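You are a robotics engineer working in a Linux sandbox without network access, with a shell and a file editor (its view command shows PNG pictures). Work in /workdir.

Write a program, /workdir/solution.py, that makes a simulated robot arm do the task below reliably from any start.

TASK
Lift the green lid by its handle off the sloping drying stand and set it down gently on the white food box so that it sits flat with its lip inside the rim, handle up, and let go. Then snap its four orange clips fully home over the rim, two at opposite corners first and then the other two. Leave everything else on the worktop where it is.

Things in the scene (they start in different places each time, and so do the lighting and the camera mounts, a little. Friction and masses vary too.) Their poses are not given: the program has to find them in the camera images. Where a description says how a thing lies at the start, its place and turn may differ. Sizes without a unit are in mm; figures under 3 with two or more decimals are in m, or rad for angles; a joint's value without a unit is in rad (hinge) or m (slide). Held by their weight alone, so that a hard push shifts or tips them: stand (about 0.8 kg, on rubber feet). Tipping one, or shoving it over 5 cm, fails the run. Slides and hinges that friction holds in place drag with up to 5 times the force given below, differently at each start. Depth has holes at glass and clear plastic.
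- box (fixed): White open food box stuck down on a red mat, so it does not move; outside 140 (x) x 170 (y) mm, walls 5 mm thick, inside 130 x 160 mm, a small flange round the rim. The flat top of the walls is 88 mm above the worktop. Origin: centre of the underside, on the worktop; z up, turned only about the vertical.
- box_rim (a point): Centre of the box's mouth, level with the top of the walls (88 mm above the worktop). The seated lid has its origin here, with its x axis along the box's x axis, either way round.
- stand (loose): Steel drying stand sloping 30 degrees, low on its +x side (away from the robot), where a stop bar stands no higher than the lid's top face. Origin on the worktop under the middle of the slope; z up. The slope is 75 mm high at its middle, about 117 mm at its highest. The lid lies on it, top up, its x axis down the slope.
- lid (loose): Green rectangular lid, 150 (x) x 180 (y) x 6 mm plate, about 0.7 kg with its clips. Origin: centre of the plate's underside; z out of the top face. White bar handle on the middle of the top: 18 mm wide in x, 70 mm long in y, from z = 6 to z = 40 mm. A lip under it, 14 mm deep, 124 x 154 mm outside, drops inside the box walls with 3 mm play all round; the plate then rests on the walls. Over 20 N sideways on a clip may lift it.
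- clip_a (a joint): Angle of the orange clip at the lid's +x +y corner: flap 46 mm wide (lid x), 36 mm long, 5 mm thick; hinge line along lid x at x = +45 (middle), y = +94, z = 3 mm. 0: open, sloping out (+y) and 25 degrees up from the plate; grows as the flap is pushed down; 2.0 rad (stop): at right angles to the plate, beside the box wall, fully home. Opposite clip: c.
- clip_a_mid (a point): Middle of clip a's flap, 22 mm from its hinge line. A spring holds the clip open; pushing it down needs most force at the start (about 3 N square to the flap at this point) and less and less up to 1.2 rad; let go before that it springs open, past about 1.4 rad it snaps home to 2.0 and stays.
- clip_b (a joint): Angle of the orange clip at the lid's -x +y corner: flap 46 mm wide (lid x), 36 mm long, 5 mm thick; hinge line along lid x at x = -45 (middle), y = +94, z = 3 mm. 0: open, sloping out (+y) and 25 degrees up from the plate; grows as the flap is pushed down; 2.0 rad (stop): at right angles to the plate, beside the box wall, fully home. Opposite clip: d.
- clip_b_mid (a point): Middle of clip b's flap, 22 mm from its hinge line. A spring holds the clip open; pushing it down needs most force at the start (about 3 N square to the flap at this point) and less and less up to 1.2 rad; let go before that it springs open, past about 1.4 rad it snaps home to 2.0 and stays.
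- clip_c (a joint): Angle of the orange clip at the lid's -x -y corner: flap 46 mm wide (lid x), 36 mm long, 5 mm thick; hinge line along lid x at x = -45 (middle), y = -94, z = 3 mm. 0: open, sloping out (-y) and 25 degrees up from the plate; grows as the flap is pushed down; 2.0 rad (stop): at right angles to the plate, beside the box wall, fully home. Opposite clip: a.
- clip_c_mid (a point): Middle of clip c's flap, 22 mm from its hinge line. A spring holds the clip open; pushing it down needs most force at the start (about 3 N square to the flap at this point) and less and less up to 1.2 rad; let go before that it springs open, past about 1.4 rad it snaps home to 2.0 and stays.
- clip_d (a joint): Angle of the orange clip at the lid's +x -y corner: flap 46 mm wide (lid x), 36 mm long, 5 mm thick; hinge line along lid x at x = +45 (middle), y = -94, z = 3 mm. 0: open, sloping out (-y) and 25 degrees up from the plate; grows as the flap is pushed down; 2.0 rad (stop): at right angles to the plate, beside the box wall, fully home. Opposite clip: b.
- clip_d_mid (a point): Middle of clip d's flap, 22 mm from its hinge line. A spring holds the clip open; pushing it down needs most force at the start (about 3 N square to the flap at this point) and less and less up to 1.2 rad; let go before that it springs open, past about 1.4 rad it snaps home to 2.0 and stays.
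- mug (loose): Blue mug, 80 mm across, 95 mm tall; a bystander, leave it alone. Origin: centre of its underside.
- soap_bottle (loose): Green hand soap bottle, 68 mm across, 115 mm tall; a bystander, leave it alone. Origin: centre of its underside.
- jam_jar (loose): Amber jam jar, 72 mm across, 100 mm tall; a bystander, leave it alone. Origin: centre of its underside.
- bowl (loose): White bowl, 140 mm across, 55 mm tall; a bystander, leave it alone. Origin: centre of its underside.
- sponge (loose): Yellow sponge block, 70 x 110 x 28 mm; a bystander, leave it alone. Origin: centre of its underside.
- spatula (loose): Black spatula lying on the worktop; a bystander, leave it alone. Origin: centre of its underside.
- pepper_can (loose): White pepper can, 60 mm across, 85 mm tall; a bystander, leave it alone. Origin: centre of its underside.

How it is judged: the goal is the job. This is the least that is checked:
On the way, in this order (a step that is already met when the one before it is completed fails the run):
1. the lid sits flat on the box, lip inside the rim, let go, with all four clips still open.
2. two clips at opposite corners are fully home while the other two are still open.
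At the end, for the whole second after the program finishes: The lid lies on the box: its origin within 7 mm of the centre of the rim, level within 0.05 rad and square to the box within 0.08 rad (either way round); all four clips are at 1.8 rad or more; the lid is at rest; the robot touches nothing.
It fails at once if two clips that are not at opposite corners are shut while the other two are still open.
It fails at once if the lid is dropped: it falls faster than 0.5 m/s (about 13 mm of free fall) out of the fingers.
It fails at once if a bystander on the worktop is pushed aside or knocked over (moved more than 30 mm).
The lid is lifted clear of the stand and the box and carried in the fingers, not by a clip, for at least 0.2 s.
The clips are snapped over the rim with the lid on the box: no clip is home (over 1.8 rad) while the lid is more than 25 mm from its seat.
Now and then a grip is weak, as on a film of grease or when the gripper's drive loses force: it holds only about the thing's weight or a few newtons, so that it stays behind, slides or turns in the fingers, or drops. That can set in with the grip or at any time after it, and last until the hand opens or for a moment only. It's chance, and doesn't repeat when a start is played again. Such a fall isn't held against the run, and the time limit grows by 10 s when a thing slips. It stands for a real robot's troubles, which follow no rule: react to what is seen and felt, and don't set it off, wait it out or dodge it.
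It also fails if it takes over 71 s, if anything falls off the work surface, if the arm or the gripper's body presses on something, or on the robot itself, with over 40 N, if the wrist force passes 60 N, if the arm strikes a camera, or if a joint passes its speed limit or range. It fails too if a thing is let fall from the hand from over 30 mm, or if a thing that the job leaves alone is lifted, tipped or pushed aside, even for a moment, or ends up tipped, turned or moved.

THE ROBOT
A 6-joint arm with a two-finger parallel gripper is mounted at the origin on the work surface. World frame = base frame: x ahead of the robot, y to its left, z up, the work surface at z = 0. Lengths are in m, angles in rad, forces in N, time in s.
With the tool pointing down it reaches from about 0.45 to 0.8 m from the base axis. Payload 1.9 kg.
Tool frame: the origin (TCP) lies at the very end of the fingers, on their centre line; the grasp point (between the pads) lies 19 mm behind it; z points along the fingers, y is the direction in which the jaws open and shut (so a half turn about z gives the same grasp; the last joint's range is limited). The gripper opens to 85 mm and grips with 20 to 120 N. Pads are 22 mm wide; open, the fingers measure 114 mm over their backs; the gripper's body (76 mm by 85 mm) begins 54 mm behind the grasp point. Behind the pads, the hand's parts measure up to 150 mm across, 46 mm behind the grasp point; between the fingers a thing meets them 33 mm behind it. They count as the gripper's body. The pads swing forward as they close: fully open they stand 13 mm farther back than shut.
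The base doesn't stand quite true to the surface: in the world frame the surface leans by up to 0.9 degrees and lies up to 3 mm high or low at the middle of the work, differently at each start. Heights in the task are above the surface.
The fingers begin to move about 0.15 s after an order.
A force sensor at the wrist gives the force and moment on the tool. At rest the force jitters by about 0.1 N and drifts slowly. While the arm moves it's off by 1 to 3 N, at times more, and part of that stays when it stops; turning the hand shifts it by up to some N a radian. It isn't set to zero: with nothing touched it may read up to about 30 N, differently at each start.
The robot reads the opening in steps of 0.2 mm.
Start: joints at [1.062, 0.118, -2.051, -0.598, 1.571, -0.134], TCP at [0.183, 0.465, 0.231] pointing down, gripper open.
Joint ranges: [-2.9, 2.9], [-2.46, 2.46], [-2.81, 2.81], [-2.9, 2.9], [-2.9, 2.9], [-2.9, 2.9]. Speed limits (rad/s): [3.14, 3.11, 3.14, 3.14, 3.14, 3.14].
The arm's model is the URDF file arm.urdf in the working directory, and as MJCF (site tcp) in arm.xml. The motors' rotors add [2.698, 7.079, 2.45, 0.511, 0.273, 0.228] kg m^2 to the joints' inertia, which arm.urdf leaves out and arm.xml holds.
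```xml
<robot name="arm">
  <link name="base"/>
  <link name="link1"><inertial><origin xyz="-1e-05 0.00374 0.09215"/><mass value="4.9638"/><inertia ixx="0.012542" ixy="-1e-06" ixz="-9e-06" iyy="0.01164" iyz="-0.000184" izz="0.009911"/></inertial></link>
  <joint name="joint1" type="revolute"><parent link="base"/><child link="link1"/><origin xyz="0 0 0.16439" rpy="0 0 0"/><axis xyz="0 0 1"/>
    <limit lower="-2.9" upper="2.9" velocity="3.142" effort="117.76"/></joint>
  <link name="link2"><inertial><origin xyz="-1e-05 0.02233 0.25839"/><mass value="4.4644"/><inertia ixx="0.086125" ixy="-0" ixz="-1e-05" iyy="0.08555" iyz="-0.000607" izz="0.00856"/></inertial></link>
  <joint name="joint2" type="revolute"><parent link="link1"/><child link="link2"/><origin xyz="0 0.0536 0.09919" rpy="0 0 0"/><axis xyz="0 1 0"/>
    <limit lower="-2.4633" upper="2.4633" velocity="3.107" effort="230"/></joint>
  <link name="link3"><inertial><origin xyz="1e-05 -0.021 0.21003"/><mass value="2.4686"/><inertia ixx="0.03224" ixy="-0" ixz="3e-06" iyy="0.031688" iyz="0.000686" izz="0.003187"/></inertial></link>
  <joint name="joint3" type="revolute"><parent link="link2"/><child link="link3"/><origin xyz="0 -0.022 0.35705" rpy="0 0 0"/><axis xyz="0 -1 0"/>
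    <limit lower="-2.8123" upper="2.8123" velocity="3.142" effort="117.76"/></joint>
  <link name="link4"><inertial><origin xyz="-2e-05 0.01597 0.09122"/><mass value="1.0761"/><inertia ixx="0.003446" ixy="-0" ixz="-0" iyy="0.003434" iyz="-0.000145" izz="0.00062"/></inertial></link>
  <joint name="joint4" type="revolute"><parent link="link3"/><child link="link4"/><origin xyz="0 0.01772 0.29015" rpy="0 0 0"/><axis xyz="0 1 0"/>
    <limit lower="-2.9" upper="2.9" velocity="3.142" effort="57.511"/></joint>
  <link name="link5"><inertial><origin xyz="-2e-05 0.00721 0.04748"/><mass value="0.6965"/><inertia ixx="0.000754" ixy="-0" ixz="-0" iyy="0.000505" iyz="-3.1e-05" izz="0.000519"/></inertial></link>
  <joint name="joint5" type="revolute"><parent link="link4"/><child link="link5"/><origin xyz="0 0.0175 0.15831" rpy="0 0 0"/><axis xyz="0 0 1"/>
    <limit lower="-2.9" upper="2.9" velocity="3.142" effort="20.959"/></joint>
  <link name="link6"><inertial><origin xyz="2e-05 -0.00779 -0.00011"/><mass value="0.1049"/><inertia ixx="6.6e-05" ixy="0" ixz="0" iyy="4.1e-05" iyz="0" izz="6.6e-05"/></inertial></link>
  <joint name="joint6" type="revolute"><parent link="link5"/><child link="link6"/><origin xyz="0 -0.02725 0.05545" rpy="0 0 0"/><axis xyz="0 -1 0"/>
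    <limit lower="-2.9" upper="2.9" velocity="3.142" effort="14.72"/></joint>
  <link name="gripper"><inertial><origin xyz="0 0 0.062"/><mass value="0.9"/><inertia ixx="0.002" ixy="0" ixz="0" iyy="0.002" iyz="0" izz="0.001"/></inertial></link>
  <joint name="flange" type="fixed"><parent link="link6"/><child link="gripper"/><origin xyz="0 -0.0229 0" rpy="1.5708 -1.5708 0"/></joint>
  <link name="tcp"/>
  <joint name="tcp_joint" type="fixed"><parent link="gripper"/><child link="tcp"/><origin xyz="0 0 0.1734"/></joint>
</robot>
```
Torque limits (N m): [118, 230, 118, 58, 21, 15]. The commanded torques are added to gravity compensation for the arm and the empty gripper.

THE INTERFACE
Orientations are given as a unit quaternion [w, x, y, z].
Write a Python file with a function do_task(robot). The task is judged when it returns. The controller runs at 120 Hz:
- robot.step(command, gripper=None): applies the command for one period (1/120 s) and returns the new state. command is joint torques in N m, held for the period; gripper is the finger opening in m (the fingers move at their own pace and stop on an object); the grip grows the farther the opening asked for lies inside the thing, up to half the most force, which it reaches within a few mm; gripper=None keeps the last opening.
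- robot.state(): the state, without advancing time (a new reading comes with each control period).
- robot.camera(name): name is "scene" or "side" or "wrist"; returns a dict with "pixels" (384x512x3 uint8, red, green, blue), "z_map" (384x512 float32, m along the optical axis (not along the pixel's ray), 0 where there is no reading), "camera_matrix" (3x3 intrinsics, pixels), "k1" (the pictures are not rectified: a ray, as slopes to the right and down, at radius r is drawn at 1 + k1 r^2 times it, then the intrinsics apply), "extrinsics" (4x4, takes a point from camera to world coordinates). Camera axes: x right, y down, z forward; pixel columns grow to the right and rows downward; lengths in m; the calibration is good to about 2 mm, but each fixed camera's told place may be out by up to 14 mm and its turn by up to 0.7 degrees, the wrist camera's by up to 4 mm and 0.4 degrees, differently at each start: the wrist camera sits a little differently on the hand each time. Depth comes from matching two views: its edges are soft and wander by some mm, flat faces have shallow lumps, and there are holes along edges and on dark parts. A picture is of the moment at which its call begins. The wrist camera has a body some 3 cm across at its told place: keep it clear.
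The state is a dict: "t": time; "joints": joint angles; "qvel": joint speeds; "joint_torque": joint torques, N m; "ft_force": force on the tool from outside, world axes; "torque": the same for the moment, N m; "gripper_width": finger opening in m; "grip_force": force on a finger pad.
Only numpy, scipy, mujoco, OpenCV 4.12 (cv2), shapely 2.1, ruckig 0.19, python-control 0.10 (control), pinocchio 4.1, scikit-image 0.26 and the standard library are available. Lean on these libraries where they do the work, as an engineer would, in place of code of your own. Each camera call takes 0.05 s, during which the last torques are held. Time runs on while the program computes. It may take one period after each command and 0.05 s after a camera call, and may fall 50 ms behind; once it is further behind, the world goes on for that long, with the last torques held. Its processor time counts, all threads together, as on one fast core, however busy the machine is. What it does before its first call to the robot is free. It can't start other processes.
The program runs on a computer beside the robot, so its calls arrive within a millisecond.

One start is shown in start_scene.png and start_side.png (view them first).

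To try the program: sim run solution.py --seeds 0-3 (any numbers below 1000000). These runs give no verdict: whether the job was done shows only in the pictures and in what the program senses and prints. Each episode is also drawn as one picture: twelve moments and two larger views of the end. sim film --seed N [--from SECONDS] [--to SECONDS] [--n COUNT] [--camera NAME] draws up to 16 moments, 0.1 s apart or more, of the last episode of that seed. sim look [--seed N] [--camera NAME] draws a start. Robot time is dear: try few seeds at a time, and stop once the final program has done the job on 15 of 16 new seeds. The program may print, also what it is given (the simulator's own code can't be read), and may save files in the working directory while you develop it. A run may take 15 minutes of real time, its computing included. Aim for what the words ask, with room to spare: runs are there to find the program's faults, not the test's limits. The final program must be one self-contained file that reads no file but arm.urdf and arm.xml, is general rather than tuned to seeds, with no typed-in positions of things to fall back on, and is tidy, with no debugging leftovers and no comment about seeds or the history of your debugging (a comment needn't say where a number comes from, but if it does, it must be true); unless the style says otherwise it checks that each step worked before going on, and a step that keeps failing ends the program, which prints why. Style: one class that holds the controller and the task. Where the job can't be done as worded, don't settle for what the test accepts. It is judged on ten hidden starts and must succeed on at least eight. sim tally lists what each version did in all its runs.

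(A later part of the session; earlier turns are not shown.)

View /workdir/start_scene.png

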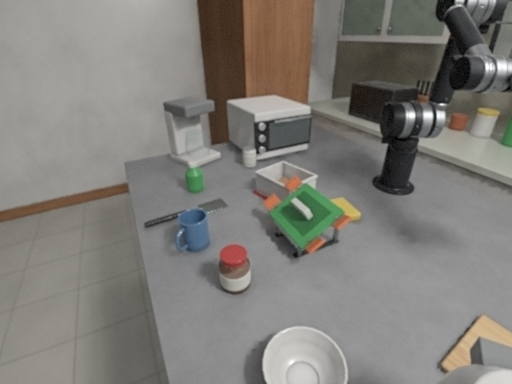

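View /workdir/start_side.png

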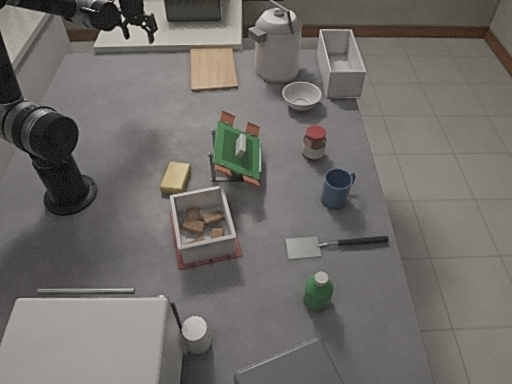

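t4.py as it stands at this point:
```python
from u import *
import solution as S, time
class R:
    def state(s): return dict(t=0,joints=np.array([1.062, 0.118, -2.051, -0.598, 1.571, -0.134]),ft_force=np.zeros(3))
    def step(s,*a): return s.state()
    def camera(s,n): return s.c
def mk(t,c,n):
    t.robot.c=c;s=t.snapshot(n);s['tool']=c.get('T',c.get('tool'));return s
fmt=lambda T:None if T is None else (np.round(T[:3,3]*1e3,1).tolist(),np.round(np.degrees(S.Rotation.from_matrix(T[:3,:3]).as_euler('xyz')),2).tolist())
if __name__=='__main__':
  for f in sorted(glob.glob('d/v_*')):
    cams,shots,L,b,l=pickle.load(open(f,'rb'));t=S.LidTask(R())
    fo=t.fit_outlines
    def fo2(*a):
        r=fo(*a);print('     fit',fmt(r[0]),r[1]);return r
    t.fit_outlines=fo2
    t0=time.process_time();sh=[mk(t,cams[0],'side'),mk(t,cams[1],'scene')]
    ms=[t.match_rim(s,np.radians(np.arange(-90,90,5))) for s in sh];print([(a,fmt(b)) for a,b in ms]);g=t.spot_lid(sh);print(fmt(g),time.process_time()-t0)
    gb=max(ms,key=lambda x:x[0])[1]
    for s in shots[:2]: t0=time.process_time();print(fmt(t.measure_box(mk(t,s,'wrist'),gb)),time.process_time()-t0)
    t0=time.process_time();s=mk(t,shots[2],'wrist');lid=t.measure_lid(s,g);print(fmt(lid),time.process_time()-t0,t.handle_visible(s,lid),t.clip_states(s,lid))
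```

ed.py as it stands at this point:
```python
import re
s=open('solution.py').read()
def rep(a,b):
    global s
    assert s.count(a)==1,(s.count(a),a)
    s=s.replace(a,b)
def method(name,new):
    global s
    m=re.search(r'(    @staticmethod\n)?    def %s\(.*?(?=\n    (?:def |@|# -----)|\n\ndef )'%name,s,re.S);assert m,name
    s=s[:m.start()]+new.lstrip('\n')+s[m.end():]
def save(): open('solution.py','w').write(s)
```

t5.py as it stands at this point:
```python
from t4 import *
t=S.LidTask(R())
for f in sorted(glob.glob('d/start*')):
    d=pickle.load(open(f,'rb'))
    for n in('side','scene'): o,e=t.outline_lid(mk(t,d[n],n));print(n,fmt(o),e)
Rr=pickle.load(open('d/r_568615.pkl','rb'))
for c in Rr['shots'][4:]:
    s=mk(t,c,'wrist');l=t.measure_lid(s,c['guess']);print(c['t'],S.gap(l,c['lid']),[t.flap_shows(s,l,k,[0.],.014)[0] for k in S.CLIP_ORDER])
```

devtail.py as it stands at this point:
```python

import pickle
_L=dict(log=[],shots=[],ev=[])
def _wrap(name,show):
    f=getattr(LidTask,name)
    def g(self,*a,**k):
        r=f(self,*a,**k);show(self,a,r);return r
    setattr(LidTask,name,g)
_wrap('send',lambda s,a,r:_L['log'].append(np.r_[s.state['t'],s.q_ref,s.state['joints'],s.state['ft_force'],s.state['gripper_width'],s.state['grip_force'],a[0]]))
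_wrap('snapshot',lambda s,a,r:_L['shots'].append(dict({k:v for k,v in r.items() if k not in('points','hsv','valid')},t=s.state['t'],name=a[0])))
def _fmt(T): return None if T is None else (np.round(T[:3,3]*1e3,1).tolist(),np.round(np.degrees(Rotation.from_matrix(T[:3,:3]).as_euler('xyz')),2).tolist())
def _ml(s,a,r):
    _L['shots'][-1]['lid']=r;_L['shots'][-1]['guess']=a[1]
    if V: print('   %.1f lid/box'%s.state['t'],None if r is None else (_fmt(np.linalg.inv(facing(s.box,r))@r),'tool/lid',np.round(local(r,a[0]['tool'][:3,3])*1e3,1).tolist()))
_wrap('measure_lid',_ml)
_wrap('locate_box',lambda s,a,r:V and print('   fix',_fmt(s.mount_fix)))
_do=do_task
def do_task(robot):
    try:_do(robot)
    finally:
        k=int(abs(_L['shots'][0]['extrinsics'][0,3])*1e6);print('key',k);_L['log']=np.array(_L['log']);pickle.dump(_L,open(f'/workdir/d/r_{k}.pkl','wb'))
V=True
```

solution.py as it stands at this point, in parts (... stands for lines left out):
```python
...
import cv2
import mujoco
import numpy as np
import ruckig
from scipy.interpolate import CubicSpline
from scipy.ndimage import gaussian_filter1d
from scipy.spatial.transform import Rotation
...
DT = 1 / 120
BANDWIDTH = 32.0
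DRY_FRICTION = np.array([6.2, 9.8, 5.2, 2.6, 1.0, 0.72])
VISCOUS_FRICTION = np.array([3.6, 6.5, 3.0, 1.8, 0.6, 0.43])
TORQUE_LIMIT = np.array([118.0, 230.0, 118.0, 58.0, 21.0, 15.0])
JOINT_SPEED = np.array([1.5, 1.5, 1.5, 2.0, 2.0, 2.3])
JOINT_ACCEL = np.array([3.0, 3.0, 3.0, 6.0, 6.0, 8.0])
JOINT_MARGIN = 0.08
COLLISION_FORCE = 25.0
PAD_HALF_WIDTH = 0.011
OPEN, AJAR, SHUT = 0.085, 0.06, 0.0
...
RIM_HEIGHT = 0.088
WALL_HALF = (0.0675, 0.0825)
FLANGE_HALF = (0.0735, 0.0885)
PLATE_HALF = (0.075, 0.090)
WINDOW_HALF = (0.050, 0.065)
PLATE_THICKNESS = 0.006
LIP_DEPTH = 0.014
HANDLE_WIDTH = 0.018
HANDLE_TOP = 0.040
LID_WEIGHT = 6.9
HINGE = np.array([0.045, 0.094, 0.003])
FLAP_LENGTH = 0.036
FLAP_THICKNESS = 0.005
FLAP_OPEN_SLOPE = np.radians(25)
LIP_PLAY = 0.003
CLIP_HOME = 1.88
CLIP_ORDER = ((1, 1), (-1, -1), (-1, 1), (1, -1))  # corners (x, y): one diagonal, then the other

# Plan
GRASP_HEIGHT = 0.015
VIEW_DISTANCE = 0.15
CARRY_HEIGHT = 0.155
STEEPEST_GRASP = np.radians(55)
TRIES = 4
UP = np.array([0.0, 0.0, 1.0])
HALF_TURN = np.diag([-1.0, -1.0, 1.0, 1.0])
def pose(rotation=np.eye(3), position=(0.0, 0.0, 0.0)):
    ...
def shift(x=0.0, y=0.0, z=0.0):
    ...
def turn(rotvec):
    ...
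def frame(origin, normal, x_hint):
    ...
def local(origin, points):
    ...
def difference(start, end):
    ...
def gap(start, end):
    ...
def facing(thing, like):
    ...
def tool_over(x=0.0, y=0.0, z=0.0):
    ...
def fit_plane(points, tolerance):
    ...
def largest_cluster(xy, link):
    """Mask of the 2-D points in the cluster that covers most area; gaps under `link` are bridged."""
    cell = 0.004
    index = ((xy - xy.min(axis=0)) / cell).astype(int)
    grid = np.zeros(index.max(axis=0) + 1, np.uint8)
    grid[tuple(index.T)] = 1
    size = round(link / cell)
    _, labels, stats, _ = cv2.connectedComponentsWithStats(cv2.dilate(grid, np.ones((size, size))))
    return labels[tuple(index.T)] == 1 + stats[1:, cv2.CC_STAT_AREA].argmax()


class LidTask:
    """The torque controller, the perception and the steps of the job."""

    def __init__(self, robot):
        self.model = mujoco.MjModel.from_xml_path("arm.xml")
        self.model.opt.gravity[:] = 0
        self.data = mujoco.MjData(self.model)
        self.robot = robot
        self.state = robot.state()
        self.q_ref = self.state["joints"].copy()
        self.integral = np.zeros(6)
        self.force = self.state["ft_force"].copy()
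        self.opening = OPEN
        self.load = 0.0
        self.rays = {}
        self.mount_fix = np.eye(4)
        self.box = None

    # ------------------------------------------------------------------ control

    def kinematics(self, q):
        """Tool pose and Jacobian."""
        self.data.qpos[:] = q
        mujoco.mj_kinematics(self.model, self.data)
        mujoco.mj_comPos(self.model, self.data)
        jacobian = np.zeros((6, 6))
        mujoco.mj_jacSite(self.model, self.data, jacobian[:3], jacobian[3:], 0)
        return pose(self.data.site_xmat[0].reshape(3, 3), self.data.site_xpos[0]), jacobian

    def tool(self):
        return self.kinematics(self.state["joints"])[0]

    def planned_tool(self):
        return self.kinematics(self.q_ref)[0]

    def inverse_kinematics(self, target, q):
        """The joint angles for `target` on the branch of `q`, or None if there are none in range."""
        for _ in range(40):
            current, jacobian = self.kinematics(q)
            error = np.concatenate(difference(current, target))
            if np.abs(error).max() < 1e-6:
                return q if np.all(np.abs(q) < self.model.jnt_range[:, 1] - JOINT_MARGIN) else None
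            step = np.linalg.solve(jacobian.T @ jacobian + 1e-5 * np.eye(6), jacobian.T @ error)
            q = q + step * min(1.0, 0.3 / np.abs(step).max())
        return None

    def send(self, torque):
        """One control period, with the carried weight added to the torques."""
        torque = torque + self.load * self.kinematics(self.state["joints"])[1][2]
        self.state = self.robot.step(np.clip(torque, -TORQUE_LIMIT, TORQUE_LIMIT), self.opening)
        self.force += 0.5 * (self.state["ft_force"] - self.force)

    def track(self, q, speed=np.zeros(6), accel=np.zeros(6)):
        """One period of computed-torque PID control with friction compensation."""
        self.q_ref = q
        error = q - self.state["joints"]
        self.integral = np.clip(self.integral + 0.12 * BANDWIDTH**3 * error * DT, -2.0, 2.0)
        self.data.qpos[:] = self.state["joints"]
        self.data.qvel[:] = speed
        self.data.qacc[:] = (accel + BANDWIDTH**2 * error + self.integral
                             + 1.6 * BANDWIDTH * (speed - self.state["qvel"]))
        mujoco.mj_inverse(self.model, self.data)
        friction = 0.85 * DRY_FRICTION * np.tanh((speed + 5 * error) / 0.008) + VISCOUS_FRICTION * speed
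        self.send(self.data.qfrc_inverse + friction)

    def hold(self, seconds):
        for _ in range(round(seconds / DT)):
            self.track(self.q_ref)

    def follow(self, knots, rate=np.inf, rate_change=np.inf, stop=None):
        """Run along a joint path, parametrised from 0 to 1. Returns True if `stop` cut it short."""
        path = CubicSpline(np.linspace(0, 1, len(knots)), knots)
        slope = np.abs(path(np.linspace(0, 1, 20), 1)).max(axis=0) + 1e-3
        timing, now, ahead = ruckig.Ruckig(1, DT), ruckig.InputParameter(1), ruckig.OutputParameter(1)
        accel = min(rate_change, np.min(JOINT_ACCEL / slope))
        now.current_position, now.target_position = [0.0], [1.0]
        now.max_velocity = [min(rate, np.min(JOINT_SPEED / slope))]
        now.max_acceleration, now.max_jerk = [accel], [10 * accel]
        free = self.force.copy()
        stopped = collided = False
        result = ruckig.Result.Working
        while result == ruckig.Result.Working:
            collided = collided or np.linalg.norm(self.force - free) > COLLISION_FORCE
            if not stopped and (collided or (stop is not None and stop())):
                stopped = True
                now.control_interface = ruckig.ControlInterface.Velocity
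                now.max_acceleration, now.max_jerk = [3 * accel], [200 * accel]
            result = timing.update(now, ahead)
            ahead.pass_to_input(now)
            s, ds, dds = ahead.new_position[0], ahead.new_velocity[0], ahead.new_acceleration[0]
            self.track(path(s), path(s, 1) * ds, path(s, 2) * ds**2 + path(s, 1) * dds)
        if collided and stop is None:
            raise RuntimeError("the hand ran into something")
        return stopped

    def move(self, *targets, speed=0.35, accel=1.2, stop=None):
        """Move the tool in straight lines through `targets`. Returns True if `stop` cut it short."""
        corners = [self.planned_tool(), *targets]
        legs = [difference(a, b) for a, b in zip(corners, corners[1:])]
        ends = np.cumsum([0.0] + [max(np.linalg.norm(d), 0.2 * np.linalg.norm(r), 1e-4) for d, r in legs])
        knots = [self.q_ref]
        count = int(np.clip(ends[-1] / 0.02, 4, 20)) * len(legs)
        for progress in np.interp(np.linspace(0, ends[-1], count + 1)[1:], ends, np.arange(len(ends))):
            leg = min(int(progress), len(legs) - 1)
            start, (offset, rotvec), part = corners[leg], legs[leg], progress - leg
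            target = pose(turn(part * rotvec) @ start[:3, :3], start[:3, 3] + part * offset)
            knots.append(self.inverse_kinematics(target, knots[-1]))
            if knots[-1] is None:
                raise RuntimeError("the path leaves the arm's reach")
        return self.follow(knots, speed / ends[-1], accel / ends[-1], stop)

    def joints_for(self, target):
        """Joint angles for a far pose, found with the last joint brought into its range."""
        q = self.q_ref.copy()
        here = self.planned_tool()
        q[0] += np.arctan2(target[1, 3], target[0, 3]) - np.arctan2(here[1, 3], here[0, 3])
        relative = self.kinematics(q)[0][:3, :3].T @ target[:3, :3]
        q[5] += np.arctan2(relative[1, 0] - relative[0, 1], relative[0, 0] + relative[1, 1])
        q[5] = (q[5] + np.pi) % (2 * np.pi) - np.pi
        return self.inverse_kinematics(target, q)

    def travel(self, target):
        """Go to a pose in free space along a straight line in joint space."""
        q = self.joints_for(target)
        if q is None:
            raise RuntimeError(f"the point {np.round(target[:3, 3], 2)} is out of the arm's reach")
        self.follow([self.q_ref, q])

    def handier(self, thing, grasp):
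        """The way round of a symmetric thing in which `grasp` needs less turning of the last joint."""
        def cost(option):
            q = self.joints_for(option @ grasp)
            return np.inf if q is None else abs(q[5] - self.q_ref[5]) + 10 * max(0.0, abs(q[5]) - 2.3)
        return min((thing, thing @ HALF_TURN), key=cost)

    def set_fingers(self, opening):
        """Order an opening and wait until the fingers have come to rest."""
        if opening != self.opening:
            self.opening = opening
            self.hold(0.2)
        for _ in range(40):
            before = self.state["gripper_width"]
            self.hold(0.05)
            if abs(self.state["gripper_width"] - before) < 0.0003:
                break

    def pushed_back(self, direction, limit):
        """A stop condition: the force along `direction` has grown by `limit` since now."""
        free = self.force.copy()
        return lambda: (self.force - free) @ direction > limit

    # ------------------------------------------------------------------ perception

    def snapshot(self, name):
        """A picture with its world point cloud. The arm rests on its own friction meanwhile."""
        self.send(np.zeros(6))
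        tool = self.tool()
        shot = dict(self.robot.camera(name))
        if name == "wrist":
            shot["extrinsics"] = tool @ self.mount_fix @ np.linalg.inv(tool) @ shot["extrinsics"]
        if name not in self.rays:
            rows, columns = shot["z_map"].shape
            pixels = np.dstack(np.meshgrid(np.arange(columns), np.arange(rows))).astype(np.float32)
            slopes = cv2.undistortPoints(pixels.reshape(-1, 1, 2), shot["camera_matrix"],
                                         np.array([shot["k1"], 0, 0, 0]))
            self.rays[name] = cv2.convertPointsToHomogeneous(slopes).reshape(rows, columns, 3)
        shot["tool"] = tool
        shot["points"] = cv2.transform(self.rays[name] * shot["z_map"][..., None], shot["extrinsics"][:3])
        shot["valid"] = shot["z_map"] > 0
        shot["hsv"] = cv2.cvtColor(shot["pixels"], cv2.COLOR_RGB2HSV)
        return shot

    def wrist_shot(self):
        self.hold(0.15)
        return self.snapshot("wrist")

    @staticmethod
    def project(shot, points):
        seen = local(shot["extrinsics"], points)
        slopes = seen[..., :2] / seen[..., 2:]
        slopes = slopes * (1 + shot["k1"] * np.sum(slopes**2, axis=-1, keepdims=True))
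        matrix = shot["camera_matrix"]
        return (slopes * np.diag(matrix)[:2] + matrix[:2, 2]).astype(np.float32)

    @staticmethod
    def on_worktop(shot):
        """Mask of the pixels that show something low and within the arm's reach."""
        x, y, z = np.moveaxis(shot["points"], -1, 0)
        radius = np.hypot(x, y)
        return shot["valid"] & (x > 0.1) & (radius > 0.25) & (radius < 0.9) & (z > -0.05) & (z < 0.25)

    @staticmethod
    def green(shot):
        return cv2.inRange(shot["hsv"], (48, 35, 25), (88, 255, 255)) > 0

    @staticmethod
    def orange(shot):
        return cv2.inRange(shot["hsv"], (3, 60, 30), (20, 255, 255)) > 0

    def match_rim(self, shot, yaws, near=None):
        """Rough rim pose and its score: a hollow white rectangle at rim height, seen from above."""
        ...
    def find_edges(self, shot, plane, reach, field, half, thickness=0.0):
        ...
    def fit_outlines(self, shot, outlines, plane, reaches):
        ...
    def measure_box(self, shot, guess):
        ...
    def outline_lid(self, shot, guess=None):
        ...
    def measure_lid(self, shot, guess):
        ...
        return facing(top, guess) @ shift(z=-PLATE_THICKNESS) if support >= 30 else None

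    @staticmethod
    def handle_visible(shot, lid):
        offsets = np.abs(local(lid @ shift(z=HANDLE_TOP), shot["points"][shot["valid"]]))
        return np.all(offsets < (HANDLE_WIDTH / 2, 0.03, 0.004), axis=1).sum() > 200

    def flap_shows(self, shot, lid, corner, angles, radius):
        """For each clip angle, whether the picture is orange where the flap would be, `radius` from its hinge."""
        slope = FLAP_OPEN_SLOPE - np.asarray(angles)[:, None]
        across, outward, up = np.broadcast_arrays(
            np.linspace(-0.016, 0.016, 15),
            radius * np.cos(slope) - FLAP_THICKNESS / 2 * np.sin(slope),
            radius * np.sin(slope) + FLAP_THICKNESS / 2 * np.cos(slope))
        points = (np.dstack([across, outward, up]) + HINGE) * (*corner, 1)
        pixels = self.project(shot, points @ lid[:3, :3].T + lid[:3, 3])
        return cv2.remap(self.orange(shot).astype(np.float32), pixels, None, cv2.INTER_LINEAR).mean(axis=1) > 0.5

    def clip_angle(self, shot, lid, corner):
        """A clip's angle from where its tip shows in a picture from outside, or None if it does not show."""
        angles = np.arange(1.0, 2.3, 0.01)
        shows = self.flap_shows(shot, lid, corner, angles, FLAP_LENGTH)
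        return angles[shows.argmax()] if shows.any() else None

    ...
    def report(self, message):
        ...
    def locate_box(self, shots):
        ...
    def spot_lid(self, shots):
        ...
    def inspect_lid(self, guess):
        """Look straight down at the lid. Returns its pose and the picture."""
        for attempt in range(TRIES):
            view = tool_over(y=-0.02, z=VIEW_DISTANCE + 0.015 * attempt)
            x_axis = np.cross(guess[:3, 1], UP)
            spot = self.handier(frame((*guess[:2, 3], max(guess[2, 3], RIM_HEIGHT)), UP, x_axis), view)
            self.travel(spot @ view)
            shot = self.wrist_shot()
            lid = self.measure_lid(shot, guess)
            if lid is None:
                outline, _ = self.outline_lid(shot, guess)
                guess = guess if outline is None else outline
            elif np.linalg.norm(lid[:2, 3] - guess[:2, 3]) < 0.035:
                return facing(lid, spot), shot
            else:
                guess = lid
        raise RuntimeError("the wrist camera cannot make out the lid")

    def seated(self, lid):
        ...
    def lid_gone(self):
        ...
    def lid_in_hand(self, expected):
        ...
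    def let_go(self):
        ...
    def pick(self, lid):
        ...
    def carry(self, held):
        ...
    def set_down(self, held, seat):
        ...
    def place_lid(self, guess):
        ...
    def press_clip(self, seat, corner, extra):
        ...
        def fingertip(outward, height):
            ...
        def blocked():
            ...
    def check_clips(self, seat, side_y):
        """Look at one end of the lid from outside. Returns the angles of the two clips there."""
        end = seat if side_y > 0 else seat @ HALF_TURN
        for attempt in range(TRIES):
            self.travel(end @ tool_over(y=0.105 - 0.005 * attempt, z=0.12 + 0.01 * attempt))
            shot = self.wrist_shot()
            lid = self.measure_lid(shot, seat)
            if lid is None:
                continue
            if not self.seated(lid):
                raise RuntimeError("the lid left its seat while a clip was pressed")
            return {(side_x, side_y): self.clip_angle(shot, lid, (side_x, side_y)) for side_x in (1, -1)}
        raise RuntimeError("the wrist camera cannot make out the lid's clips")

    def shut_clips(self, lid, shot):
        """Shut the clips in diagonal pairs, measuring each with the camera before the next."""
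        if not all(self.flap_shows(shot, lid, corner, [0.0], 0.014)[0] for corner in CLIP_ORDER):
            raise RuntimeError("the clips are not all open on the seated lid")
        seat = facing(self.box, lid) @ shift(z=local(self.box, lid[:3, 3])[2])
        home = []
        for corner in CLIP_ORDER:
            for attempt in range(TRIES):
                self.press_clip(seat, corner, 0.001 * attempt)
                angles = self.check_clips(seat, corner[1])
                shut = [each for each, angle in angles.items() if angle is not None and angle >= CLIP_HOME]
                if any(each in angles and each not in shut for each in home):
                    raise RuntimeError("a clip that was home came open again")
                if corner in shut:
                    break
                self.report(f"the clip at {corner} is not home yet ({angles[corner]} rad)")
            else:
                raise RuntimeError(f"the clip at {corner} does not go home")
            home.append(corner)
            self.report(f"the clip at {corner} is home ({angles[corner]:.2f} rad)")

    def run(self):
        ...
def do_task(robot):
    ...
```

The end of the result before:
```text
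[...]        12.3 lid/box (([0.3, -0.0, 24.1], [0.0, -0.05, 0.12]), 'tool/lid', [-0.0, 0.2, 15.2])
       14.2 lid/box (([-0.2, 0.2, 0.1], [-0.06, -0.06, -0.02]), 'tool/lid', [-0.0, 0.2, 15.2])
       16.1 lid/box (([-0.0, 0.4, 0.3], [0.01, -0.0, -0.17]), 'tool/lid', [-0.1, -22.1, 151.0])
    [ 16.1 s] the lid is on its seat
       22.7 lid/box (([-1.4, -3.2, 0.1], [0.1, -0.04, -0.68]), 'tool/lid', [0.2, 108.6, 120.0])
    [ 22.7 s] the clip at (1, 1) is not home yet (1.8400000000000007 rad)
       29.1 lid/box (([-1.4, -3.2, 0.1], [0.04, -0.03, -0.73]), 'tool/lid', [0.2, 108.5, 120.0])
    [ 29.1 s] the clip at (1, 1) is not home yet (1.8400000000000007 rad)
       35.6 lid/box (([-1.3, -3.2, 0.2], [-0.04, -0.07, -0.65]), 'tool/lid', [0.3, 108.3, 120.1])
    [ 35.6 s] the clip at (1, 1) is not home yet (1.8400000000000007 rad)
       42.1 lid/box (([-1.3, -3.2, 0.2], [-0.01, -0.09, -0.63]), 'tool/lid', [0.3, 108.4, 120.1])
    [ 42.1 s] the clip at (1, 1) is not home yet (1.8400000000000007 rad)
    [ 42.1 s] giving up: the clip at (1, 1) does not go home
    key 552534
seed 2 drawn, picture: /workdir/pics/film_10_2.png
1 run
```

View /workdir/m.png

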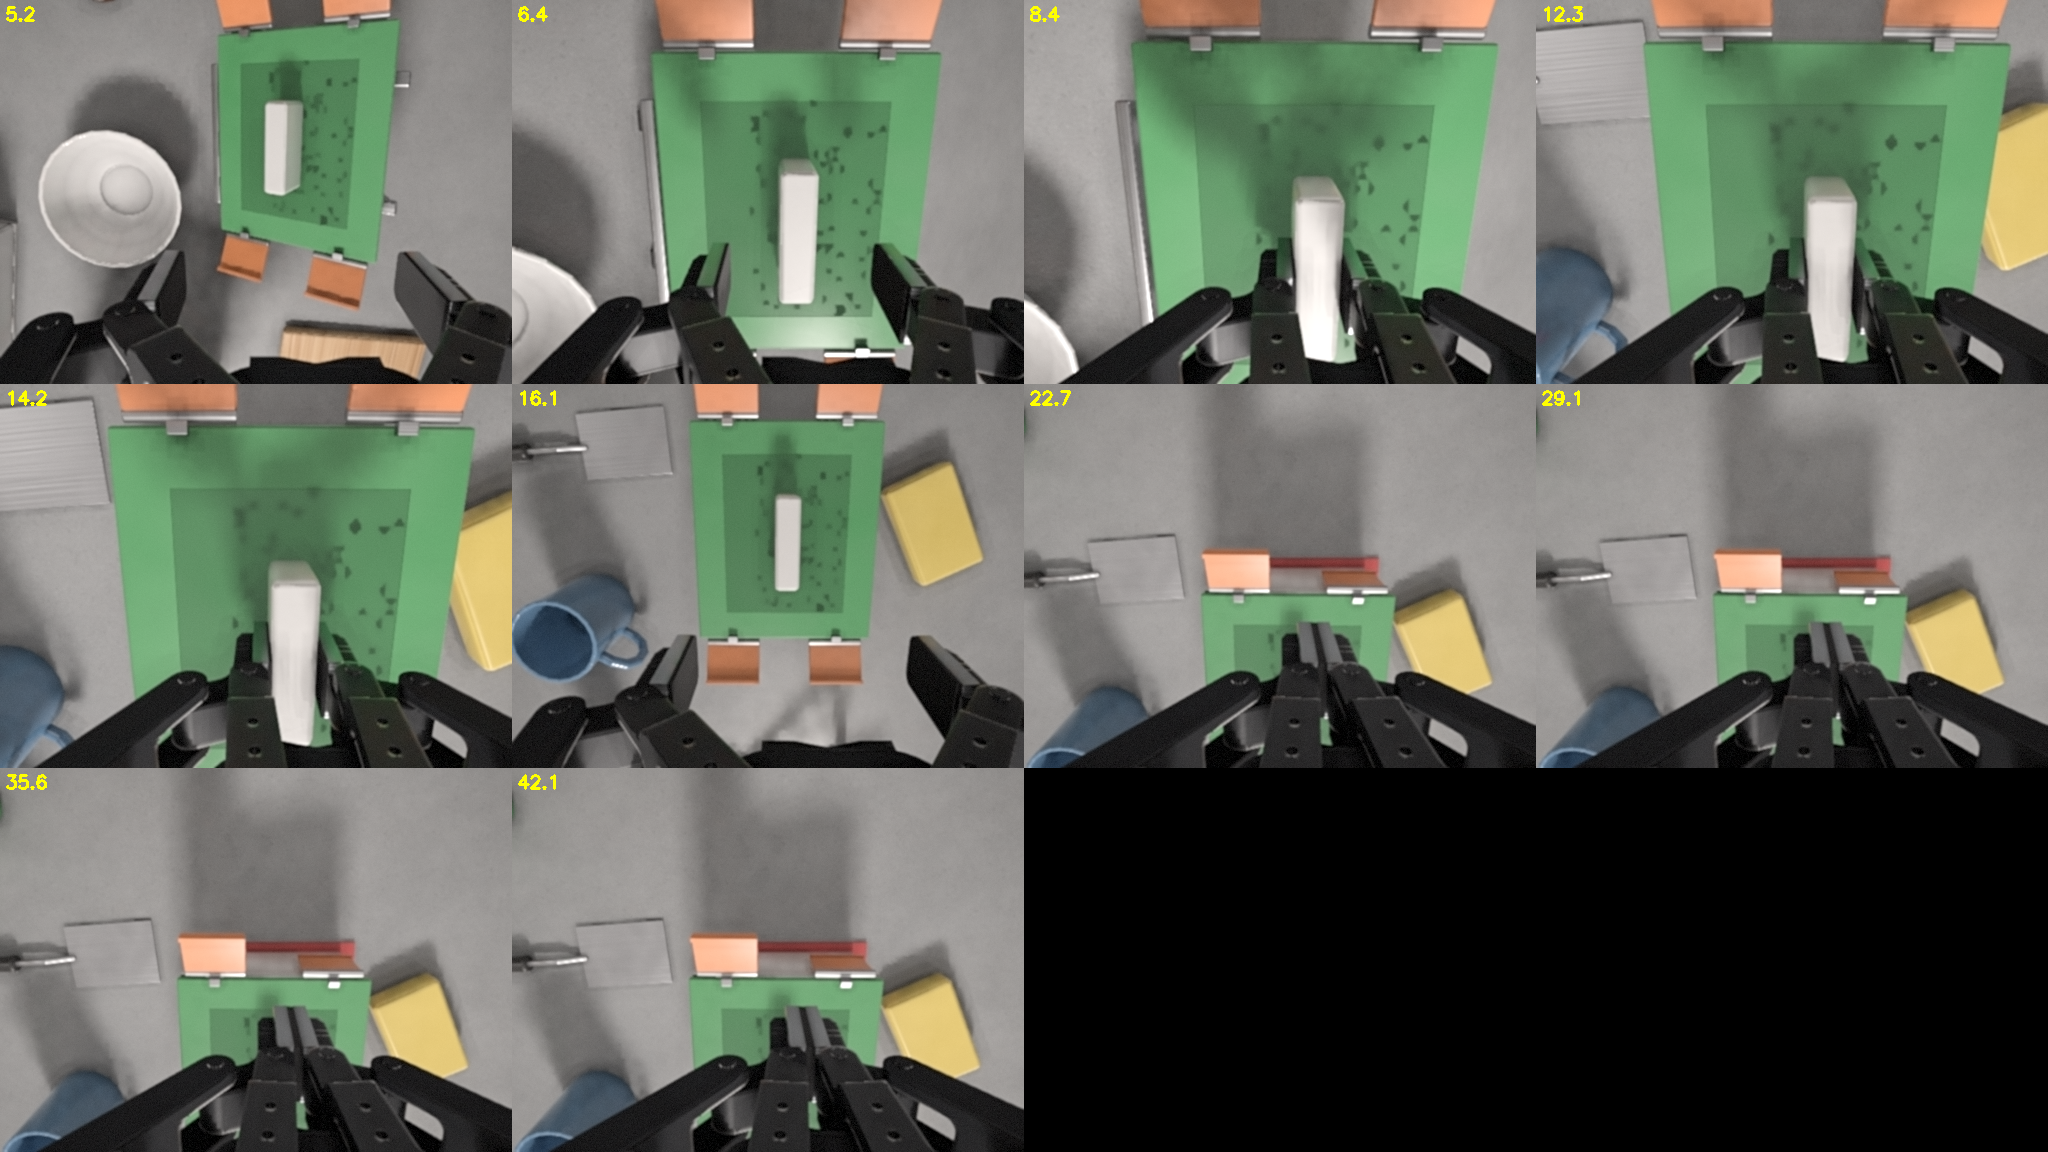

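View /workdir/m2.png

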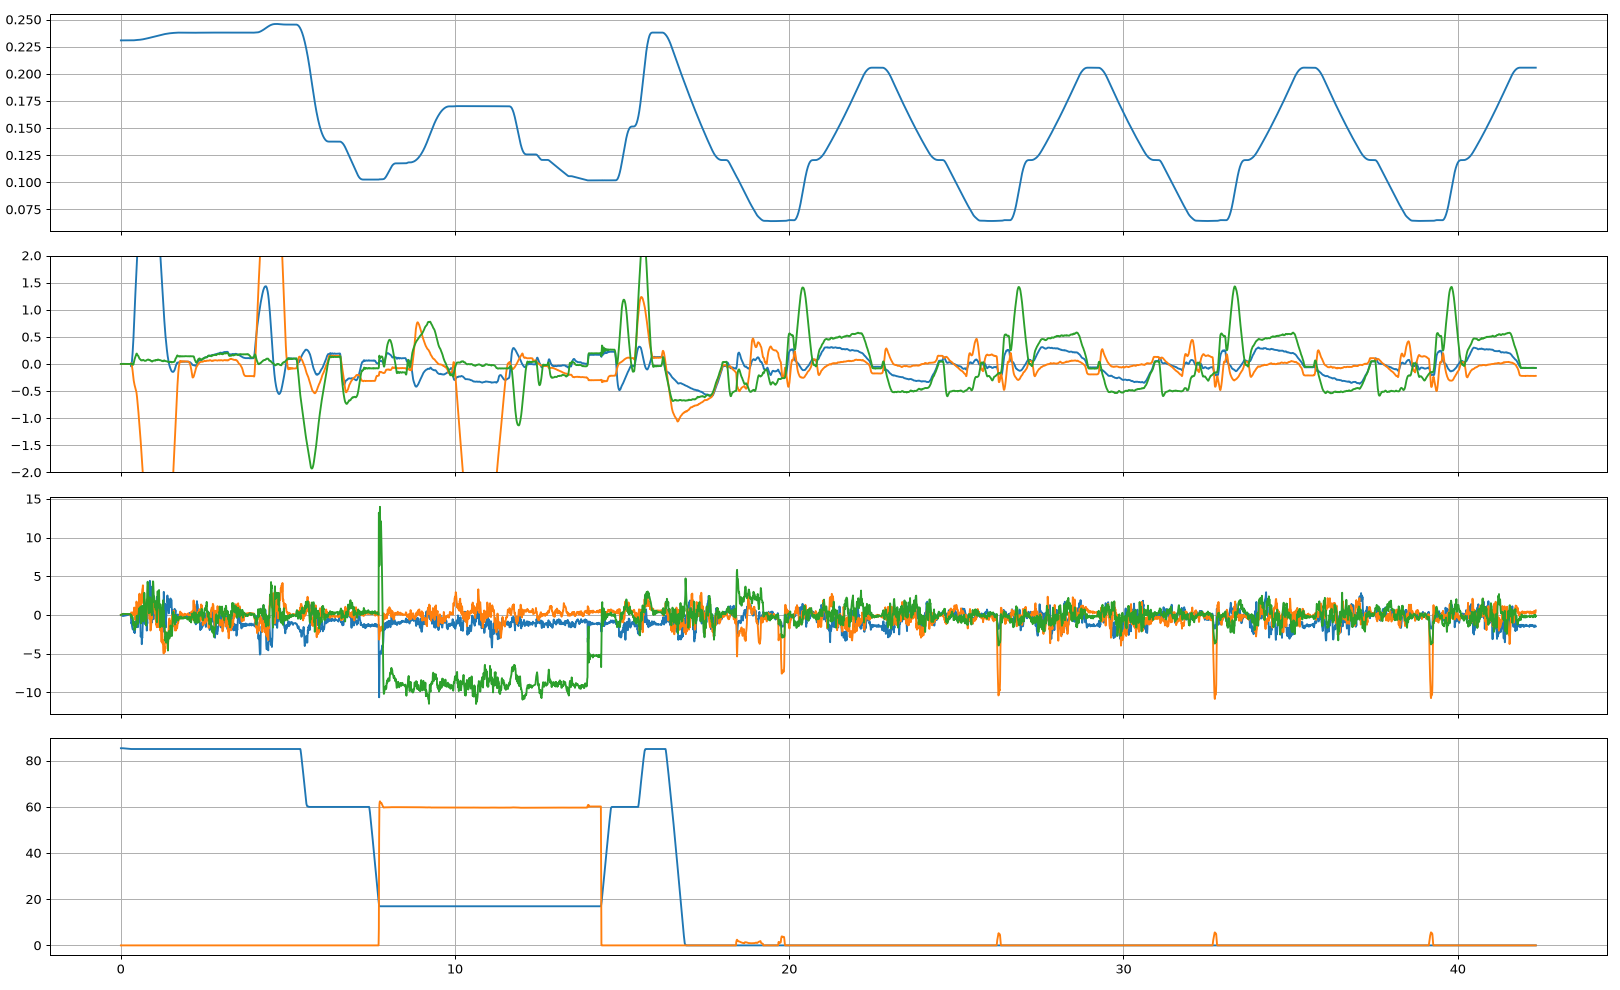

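```bash
cd /workdir; cat > t7.py <<'E'
from t4 import *
import matplotlib;matplotlib.use('Agg');import matplotlib.pyplot as plt
Rr=pickle.load(open('d/r_552534.pkl','rb'));L=Rr['log'];tt=L[:,0];t=S.LidTask(R())
f,a=plt.subplots(2,3,figsize=(20,11));a=a.ravel()
s=Rr['shots'][-1];lid=s['lid']
Q,ok=cloud(s);Q=S.local(lid,Q[ok])
for sx in(-1,1):
    q=Q[(abs(Q[:,0]-sx*.045)<.016)&(Q[:,1]>.08)&(Q[:,1]<.14)&(abs(Q[:,2])<.06)];a[0].plot((q[:,1]-.094)*1e3,(q[:,2]-.003)*1e3,'.')
a[0].axis('equal')
s2=Rr['shots'][-5];Q,ok=cloud(s2);Q=S.local(s2['lid'],Q[ok]);q=Q[(abs(abs(Q[:,0])-.045)<.016)&(Q[:,1]<-.08)&(Q[:,1]>-.14)&(abs(Q[:,2])<.06)];a[1].plot((-q[:,1]-.094)*1e3,(q[:,2]-.003)*1e3,'.');a[1].axis('equal')
for k,ax in (((tt>18)&(tt<20.2),a[2]),((tt>31.8)&(tt<33),a[3])):
    P=S.local(lid,np.array([fk(q)[:3,3] for q in L[k,7:13]]));F=(L[k,13:16]-L[k,13:16][0])@lid[:3,:3]
    ax.plot((P[:,1]-.105)*1e3,F[:,1],'.-',(P[:,1]-.105)*1e3,L[k,17],'.-')
a[4].imshow(s['pixels'][150:240,160:370],interpolation='lanczos');a[5].imshow(s2['pixels'][235:325,160:370],interpolation='lanczos')
for x in a[:4]:x.grid()
plt.tight_layout();plt.savefig('m2.png',dpi=90)
E
python t7.py
```

View /workdir/m2.png

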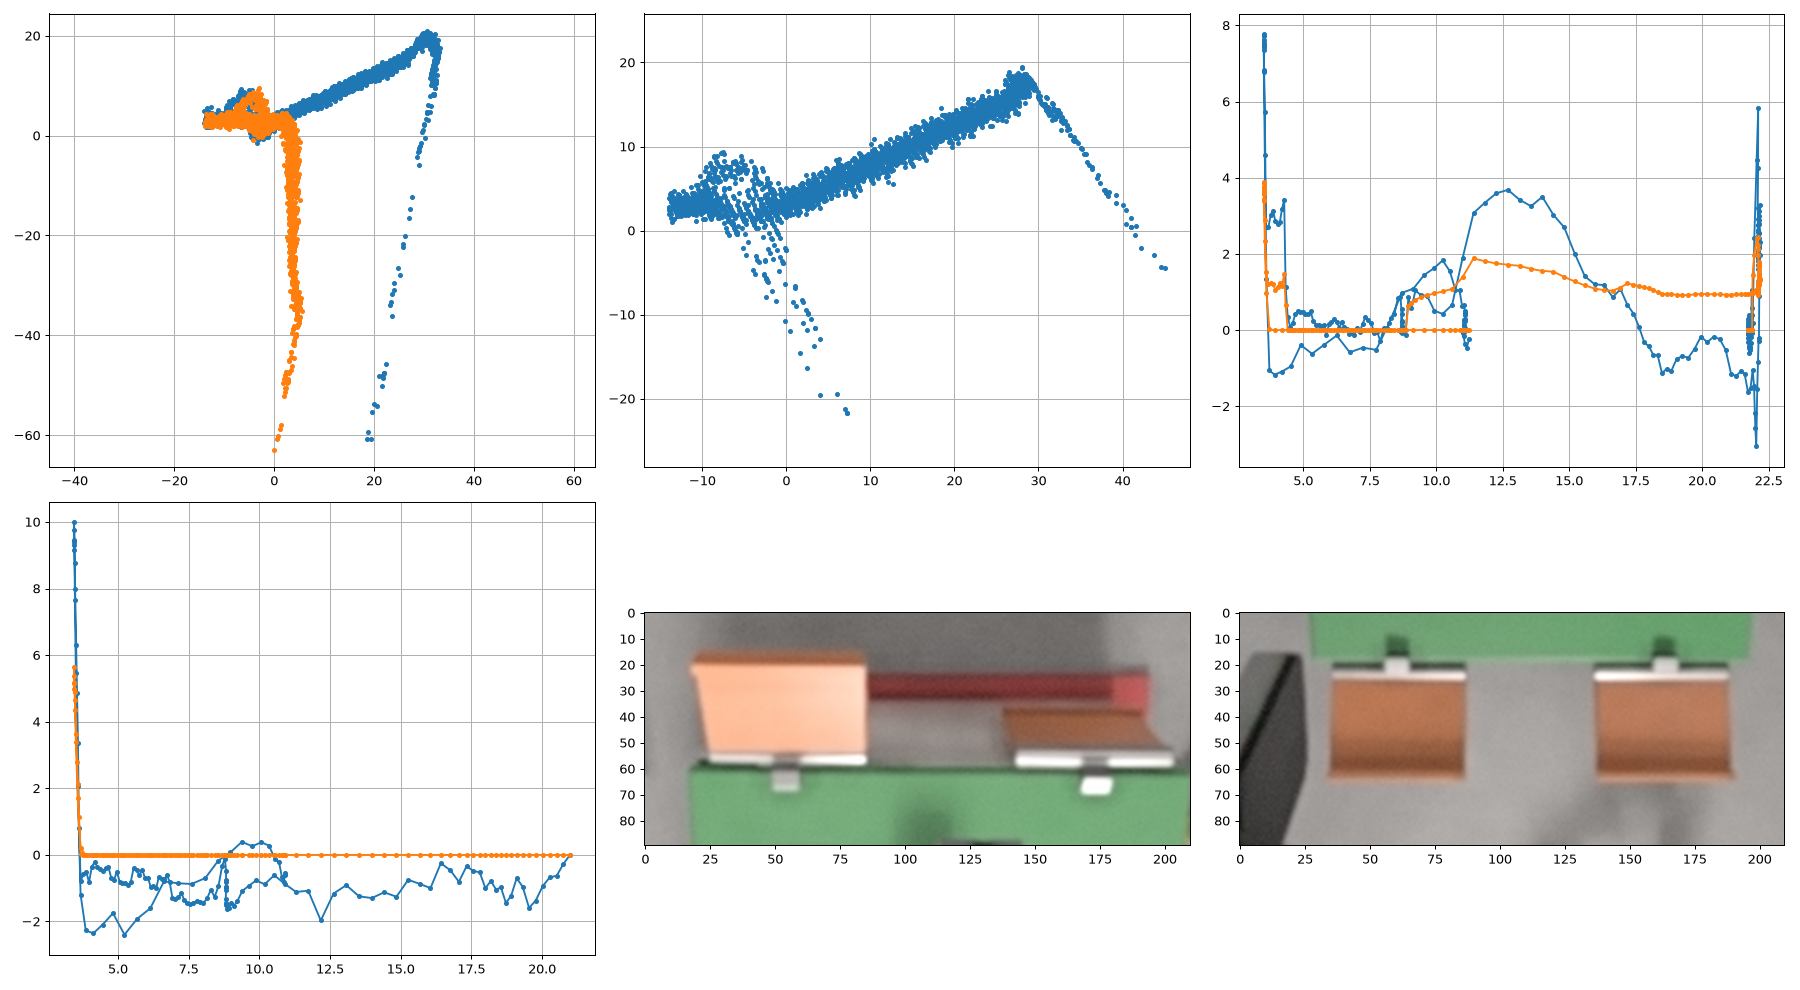

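```bash
cd /workdir; cat > e3.py <<'E'
from ed import *
method('flap_shows','')
method('orange','')
method('clip_angle','''
    @staticmethod
    def clip_angle(shot, lid, corner):
        """A clip's angle from the depth of its flap's outer face, or None if the face does not show."""
        across, outward, up = (local(lid, shot["points"][shot["valid"]]) * (*corner, 1) - HINGE).T
        radius = np.hypot(outward, up)
        face = (np.abs(across) < 0.018) & (outward > -0.002) & (radius > 0.014) & (radius < 0.029)
        if face.sum() < 40:
            return None
        slope = np.arctan2(up[face], outward[face]) - np.arcsin(FLAP_THICKNESS / 2 / radius[face])
        return round(float(FLAP_OPEN_SLOPE - np.median(slope)), 2)
''')
rep('''        if not all(self.flap_shows(shot, lid, corner, [0.0], 0.014)[0] for corner in CLIP_ORDER):
            raise RuntimeError("the clips are not all open on the seated lid")
''','''        if any((self.clip_angle(shot, lid, corner) or 0.0) > CLIP_SNAP for corner in CLIP_ORDER):
            raise RuntimeError("the clips are not all open on the seated lid")
''')
rep("FLAP_LENGTH = 0.036\n","")
rep("CLIP_HOME = 1.88\n","CLIP_SNAP = 1.4\nCLIP_HOME = 1.87\n")
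rep("((1, 1), (-1, -1), (-1, 1), (1, -1))","((-1, -1), (1, 1), (1, -1), (-1, 1))")
rep("({angles[corner]:.2f} rad)","({angles[corner]} rad)")
rep("tool_over(y=-0.02, z=VIEW_DISTANCE + ","tool_over(y=-0.012, z=VIEW_DISTANCE + ")
import ed
ed.s=re.sub(r'\n\n\n+(    def |    @)',r'\n\n\1',ed.s)
save()
E
python e3.py; cat > t5.py <<'E'
from t4 import *
t=S.LidTask(R())
for k in (568615,552534):
  for c in pickle.load(open(f'd/r_{k}.pkl','rb'))['shots'][4:]:
    s=mk(t,c,'wrist');print(c['t'],[t.clip_angle(s,c['lid'],k) for k in S.CLIP_ORDER])
E
python t5.py; cat solution.py devtail.py > dev.py; sim run dev.py --seeds 2-4
```

```text
5.025 [-0.02, 0.0, -0.05, -0.01]
5.9917 [-0.02, -0.0, -0.01, -0.0]
9.1917 [None, 2.15, None, None]
13.2083 [None, 2.12, None, 2.11]
14.9917 [None, 2.13, None, 2.1]
16.8583 [-0.01, -0.0, -0.01, -0.01]
21.25 [-0.03, 1.57, None, -0.01]
25.65 [-0.03, None, -0.12, -0.01]
29.85 [1.5, None, -0.06, 0.0]
34.0583 [1.47, None, -0.24, 1.58]
38.275 [1.48, None, -0.18, None]
42.3333 [1.49, None, None, None]
5.175 [None, -0.03, -0.0, -0.01]
6.4333 [None, 0.01, None, -0.01]
8.45 [None, None, None, None]
12.3417 [None, None, None, None]
14.1667 [None, None, None, None]
16.1 [-0.02, -0.0, -0.02, -0.0]
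22.6833 [None, 1.95, None, -0.0]
29.1417 [None, 1.94, None, -0.01]
35.6083 [None, 1.95, None, -0.0]
42.075 [None, 1.96, None, -0.01]
seed 2: ran (39.62 s, 0.15 s of it while the program computed)
  peaks (forces smoothed over 0.04 s; joint_speed as a share of its limit): {'wrist_N': 11.11, 'joint_speed': 0.73}
  printed:
    [  3.9 s] box rim at [ 0.508 -0.078  0.086]
       fix ([3.9, -0.2, 0.0], [0.15, -0.04, -0.01])
       5.2 lid/box (([-31.5, 365.7, -0.4], [-0.01, 30.03, 23.03]), 'tool/lid', [-61.1, 21.1, 144.3])
       6.4 lid/box (([31.5, -365.7, -0.5], [0.07, -30.03, 22.99]), 'tool/lid', [-0.1, -0.1, 55.2])
       8.4 lid/box (([31.4, -366.0, 14.1], [0.07, -29.95, 22.86]), 'tool/lid', [0.2, 0.2, 15.2])
       12.3 lid/box (([0.3, -0.1, 24.0], [0.07, -0.08, 0.07]), 'tool/lid', [-0.0, 0.2, 15.2])
       14.2 lid/box (([-0.2, 0.2, 0.1], [-0.03, -0.02, -0.03]), 'tool/lid', [-0.1, 0.2, 15.2])
       16.1 lid/box (([-0.0, 0.3, 0.3], [-0.0, 0.0, -0.06]), 'tool/lid', [-0.1, -13.9, 151.0])
    [ 16.1 s] the lid is on its seat
       21.5 lid/box (([0.7, 2.8, 0.3], [0.08, -0.02, -0.4]), 'tool/lid', [0.1, -108.0, 120.2])
    [ 21.5 s] the clip at (-1, -1) is home (1.98 rad)
       27.1 lid/box (([-1.3, -2.4, 0.3], [-0.09, -0.06, -1.14]), 'tool/lid', [-0.6, 107.5, 120.1])
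    [ 27.1 s] the clip at (1, 1) is home (1.96 rad)
       32.6 lid/box (([-1.9, 2.9, 0.2], [-0.03, 0.01, -0.07]), 'tool/lid', [2.1, -108.3, 120.0])
    [ 32.6 s] the clip at (1, -1) is home (2.02 rad)
       38.1 lid/box (([-1.5, -3.1, 0.2], [0.01, 0.03, 0.18]), 'tool/lid', [1.6, 108.4, 120.2])
    [ 38.1 s] the clip at (-1, 1) is home (1.99 rad)
    [ 38.1 s] done: the lid is on and all four clips are home
    key 552534
seed 3: ran (38.28 s, 0.11 s of it while the program computed)
  peaks (forces smoothed over 0.04 s; joint_speed as a share of its limit): {'wrist_N': 13.7, 'joint_speed': 0.73}
  printed:
    [  3.6 s] box rim at [0.572 0.123 0.086]
       fix ([1.1, 0.2, 0.0], [-0.21, 0.09, -0.01])
       4.8 lid/box (([-79.8, -323.8, -0.5], [-0.07, 29.98, -29.74]), 'tool/lid', [-68.2, 21.2, 139.0])
       6.0 lid/box (([79.2, 324.0, -0.2], [0.02, -30.02, -29.72]), 'tool/lid', [0.2, -0.2, 54.6])
       7.6 lid/box (([79.5, 324.1, 0.2], [0.01, -29.98, -29.74]), 'tool/lid', [0.3, -0.2, 16.0])
       11.6 lid/box (([0.3, 0.0, 21.5], [-0.01, 0.03, 0.09]), 'tool/lid', [0.0, -0.1, 18.4])
       13.2 lid/box (([-0.3, 0.1, 1.1], [-0.02, 0.03, -0.09]), 'tool/lid', [-0.0, -0.2, 18.4])
       15.1 lid/box (([-0.1, 0.2, 0.3], [0.07, -0.01, -0.08]), 'tool/lid', [-2.1, -12.8, 151.6])
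    [ 15.1 s] the lid is on its seat
       20.4 lid/box (([0.4, 2.7, 0.6], [0.16, 0.05, -0.35]), 'tool/lid', [0.1, -107.5, 120.1])
    [ 20.4 s] the clip at (-1, -1) is home (2.03 rad)
       25.9 lid/box (([-1.0, -2.8, 0.5], [0.01, -0.02, -1.03]), 'tool/lid', [-1.0, 108.0, 119.7])
    [ 25.9 s] the clip at (1, 1) is home (1.98 rad)
       31.3 lid/box (([-2.4, 3.0, 0.6], [0.09, -0.05, 0.0]), 'tool/lid', [2.5, -107.9, 119.8])
    [ 31.3 s] the clip at (1, -1) is home (2.02 rad)
       36.7 lid/box (([-1.4, -3.1, 0.5], [-0.02, -0.01, 0.58]), 'tool/lid', [2.4, 108.3, 119.9])
    [ 36.7 s] the clip at (-1, 1) is home (1.99 rad)
    [ 36.7 s] done: the lid is on and all four clips are home
    key 522074
seed 4: ran (39.11 s, 0.14 s of it while the program computed)
  peaks (forces smoothed over 0.04 s; joint_speed as a share of its limit): {'wrist_N': 11.05, 'joint_speed': 0.73}
  printed:
    [  4.0 s] box rim at [ 0.548 -0.213  0.088]
       fix ([0.3, 0.4, 0.1], [-0.1, 0.09, -0.03])
       5.2 lid/box (([-17.2, -290.4, -0.6], [0.1, -30.02, 10.29]), 'tool/lid', [81.7, 8.9, 144.3])
       6.5 lid/box (([15.4, 290.1, -0.1], [0.23, 30.03, 10.71]), 'tool/lid', [2.0, -0.3, 55.7])
       8.6 lid/box (([15.5, 290.2, 14.5], [0.24, 29.98, 10.75]), 'tool/lid', [-0.3, -0.2, 15.1])
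       12.4 lid/box (([-0.2, 0.1, 24.1], [-0.03, 0.02, -0.0]), 'tool/lid', [-0.1, -0.2, 15.1])
       14.2 lid/box (([0.2, -0.1, 0.5], [-0.04, 0.04, -0.04]), 'tool/lid', [-0.1, -0.3, 15.1])
       16.0 lid/box (([0.2, -0.1, 0.4], [0.05, -0.02, -0.01]), 'tool/lid', [-1.3, -12.5, 149.6])
    [ 16.0 s] the lid is on its seat
       21.4 lid/box (([0.2, 3.7, 0.4], [0.02, -0.05, -0.36]), 'tool/lid', [0.5, -108.9, 119.9])
    [ 21.4 s] the clip at (-1, -1) is home (1.98 rad)
       26.8 lid/box (([0.5, -2.1, 0.3], [0.01, 0.04, -0.78]), 'tool/lid', [-1.9, 107.4, 120.1])
    [ 26.8 s] the clip at (1, 1) is home (2.03 rad)
       32.1 lid/box (([-1.9, 4.0, 0.2], [-0.13, 0.02, -0.25]), 'tool/lid', [2.4, -109.2, 120.0])
    [ 32.1 s] the clip at (1, -1) is home (1.96 rad)
       37.5 lid/box (([0.3, -2.7, 0.6], [-0.16, -0.03, 0.68]), 'tool/lid', [1.1, 107.7, 120.0])
    [ 37.5 s] the clip at (-1, 1) is home (1.99 rad)
    [ 37.5 s] done: the lid is on and all four clips are home
    key 580556
seed 2 drawn, picture: /workdir/pics/film_13_2.png
seed 3 drawn, picture: /workdir/pics/film_13_3.png
seed 4 drawn, picture: /workdir/pics/film_13_4.png
3 run
```

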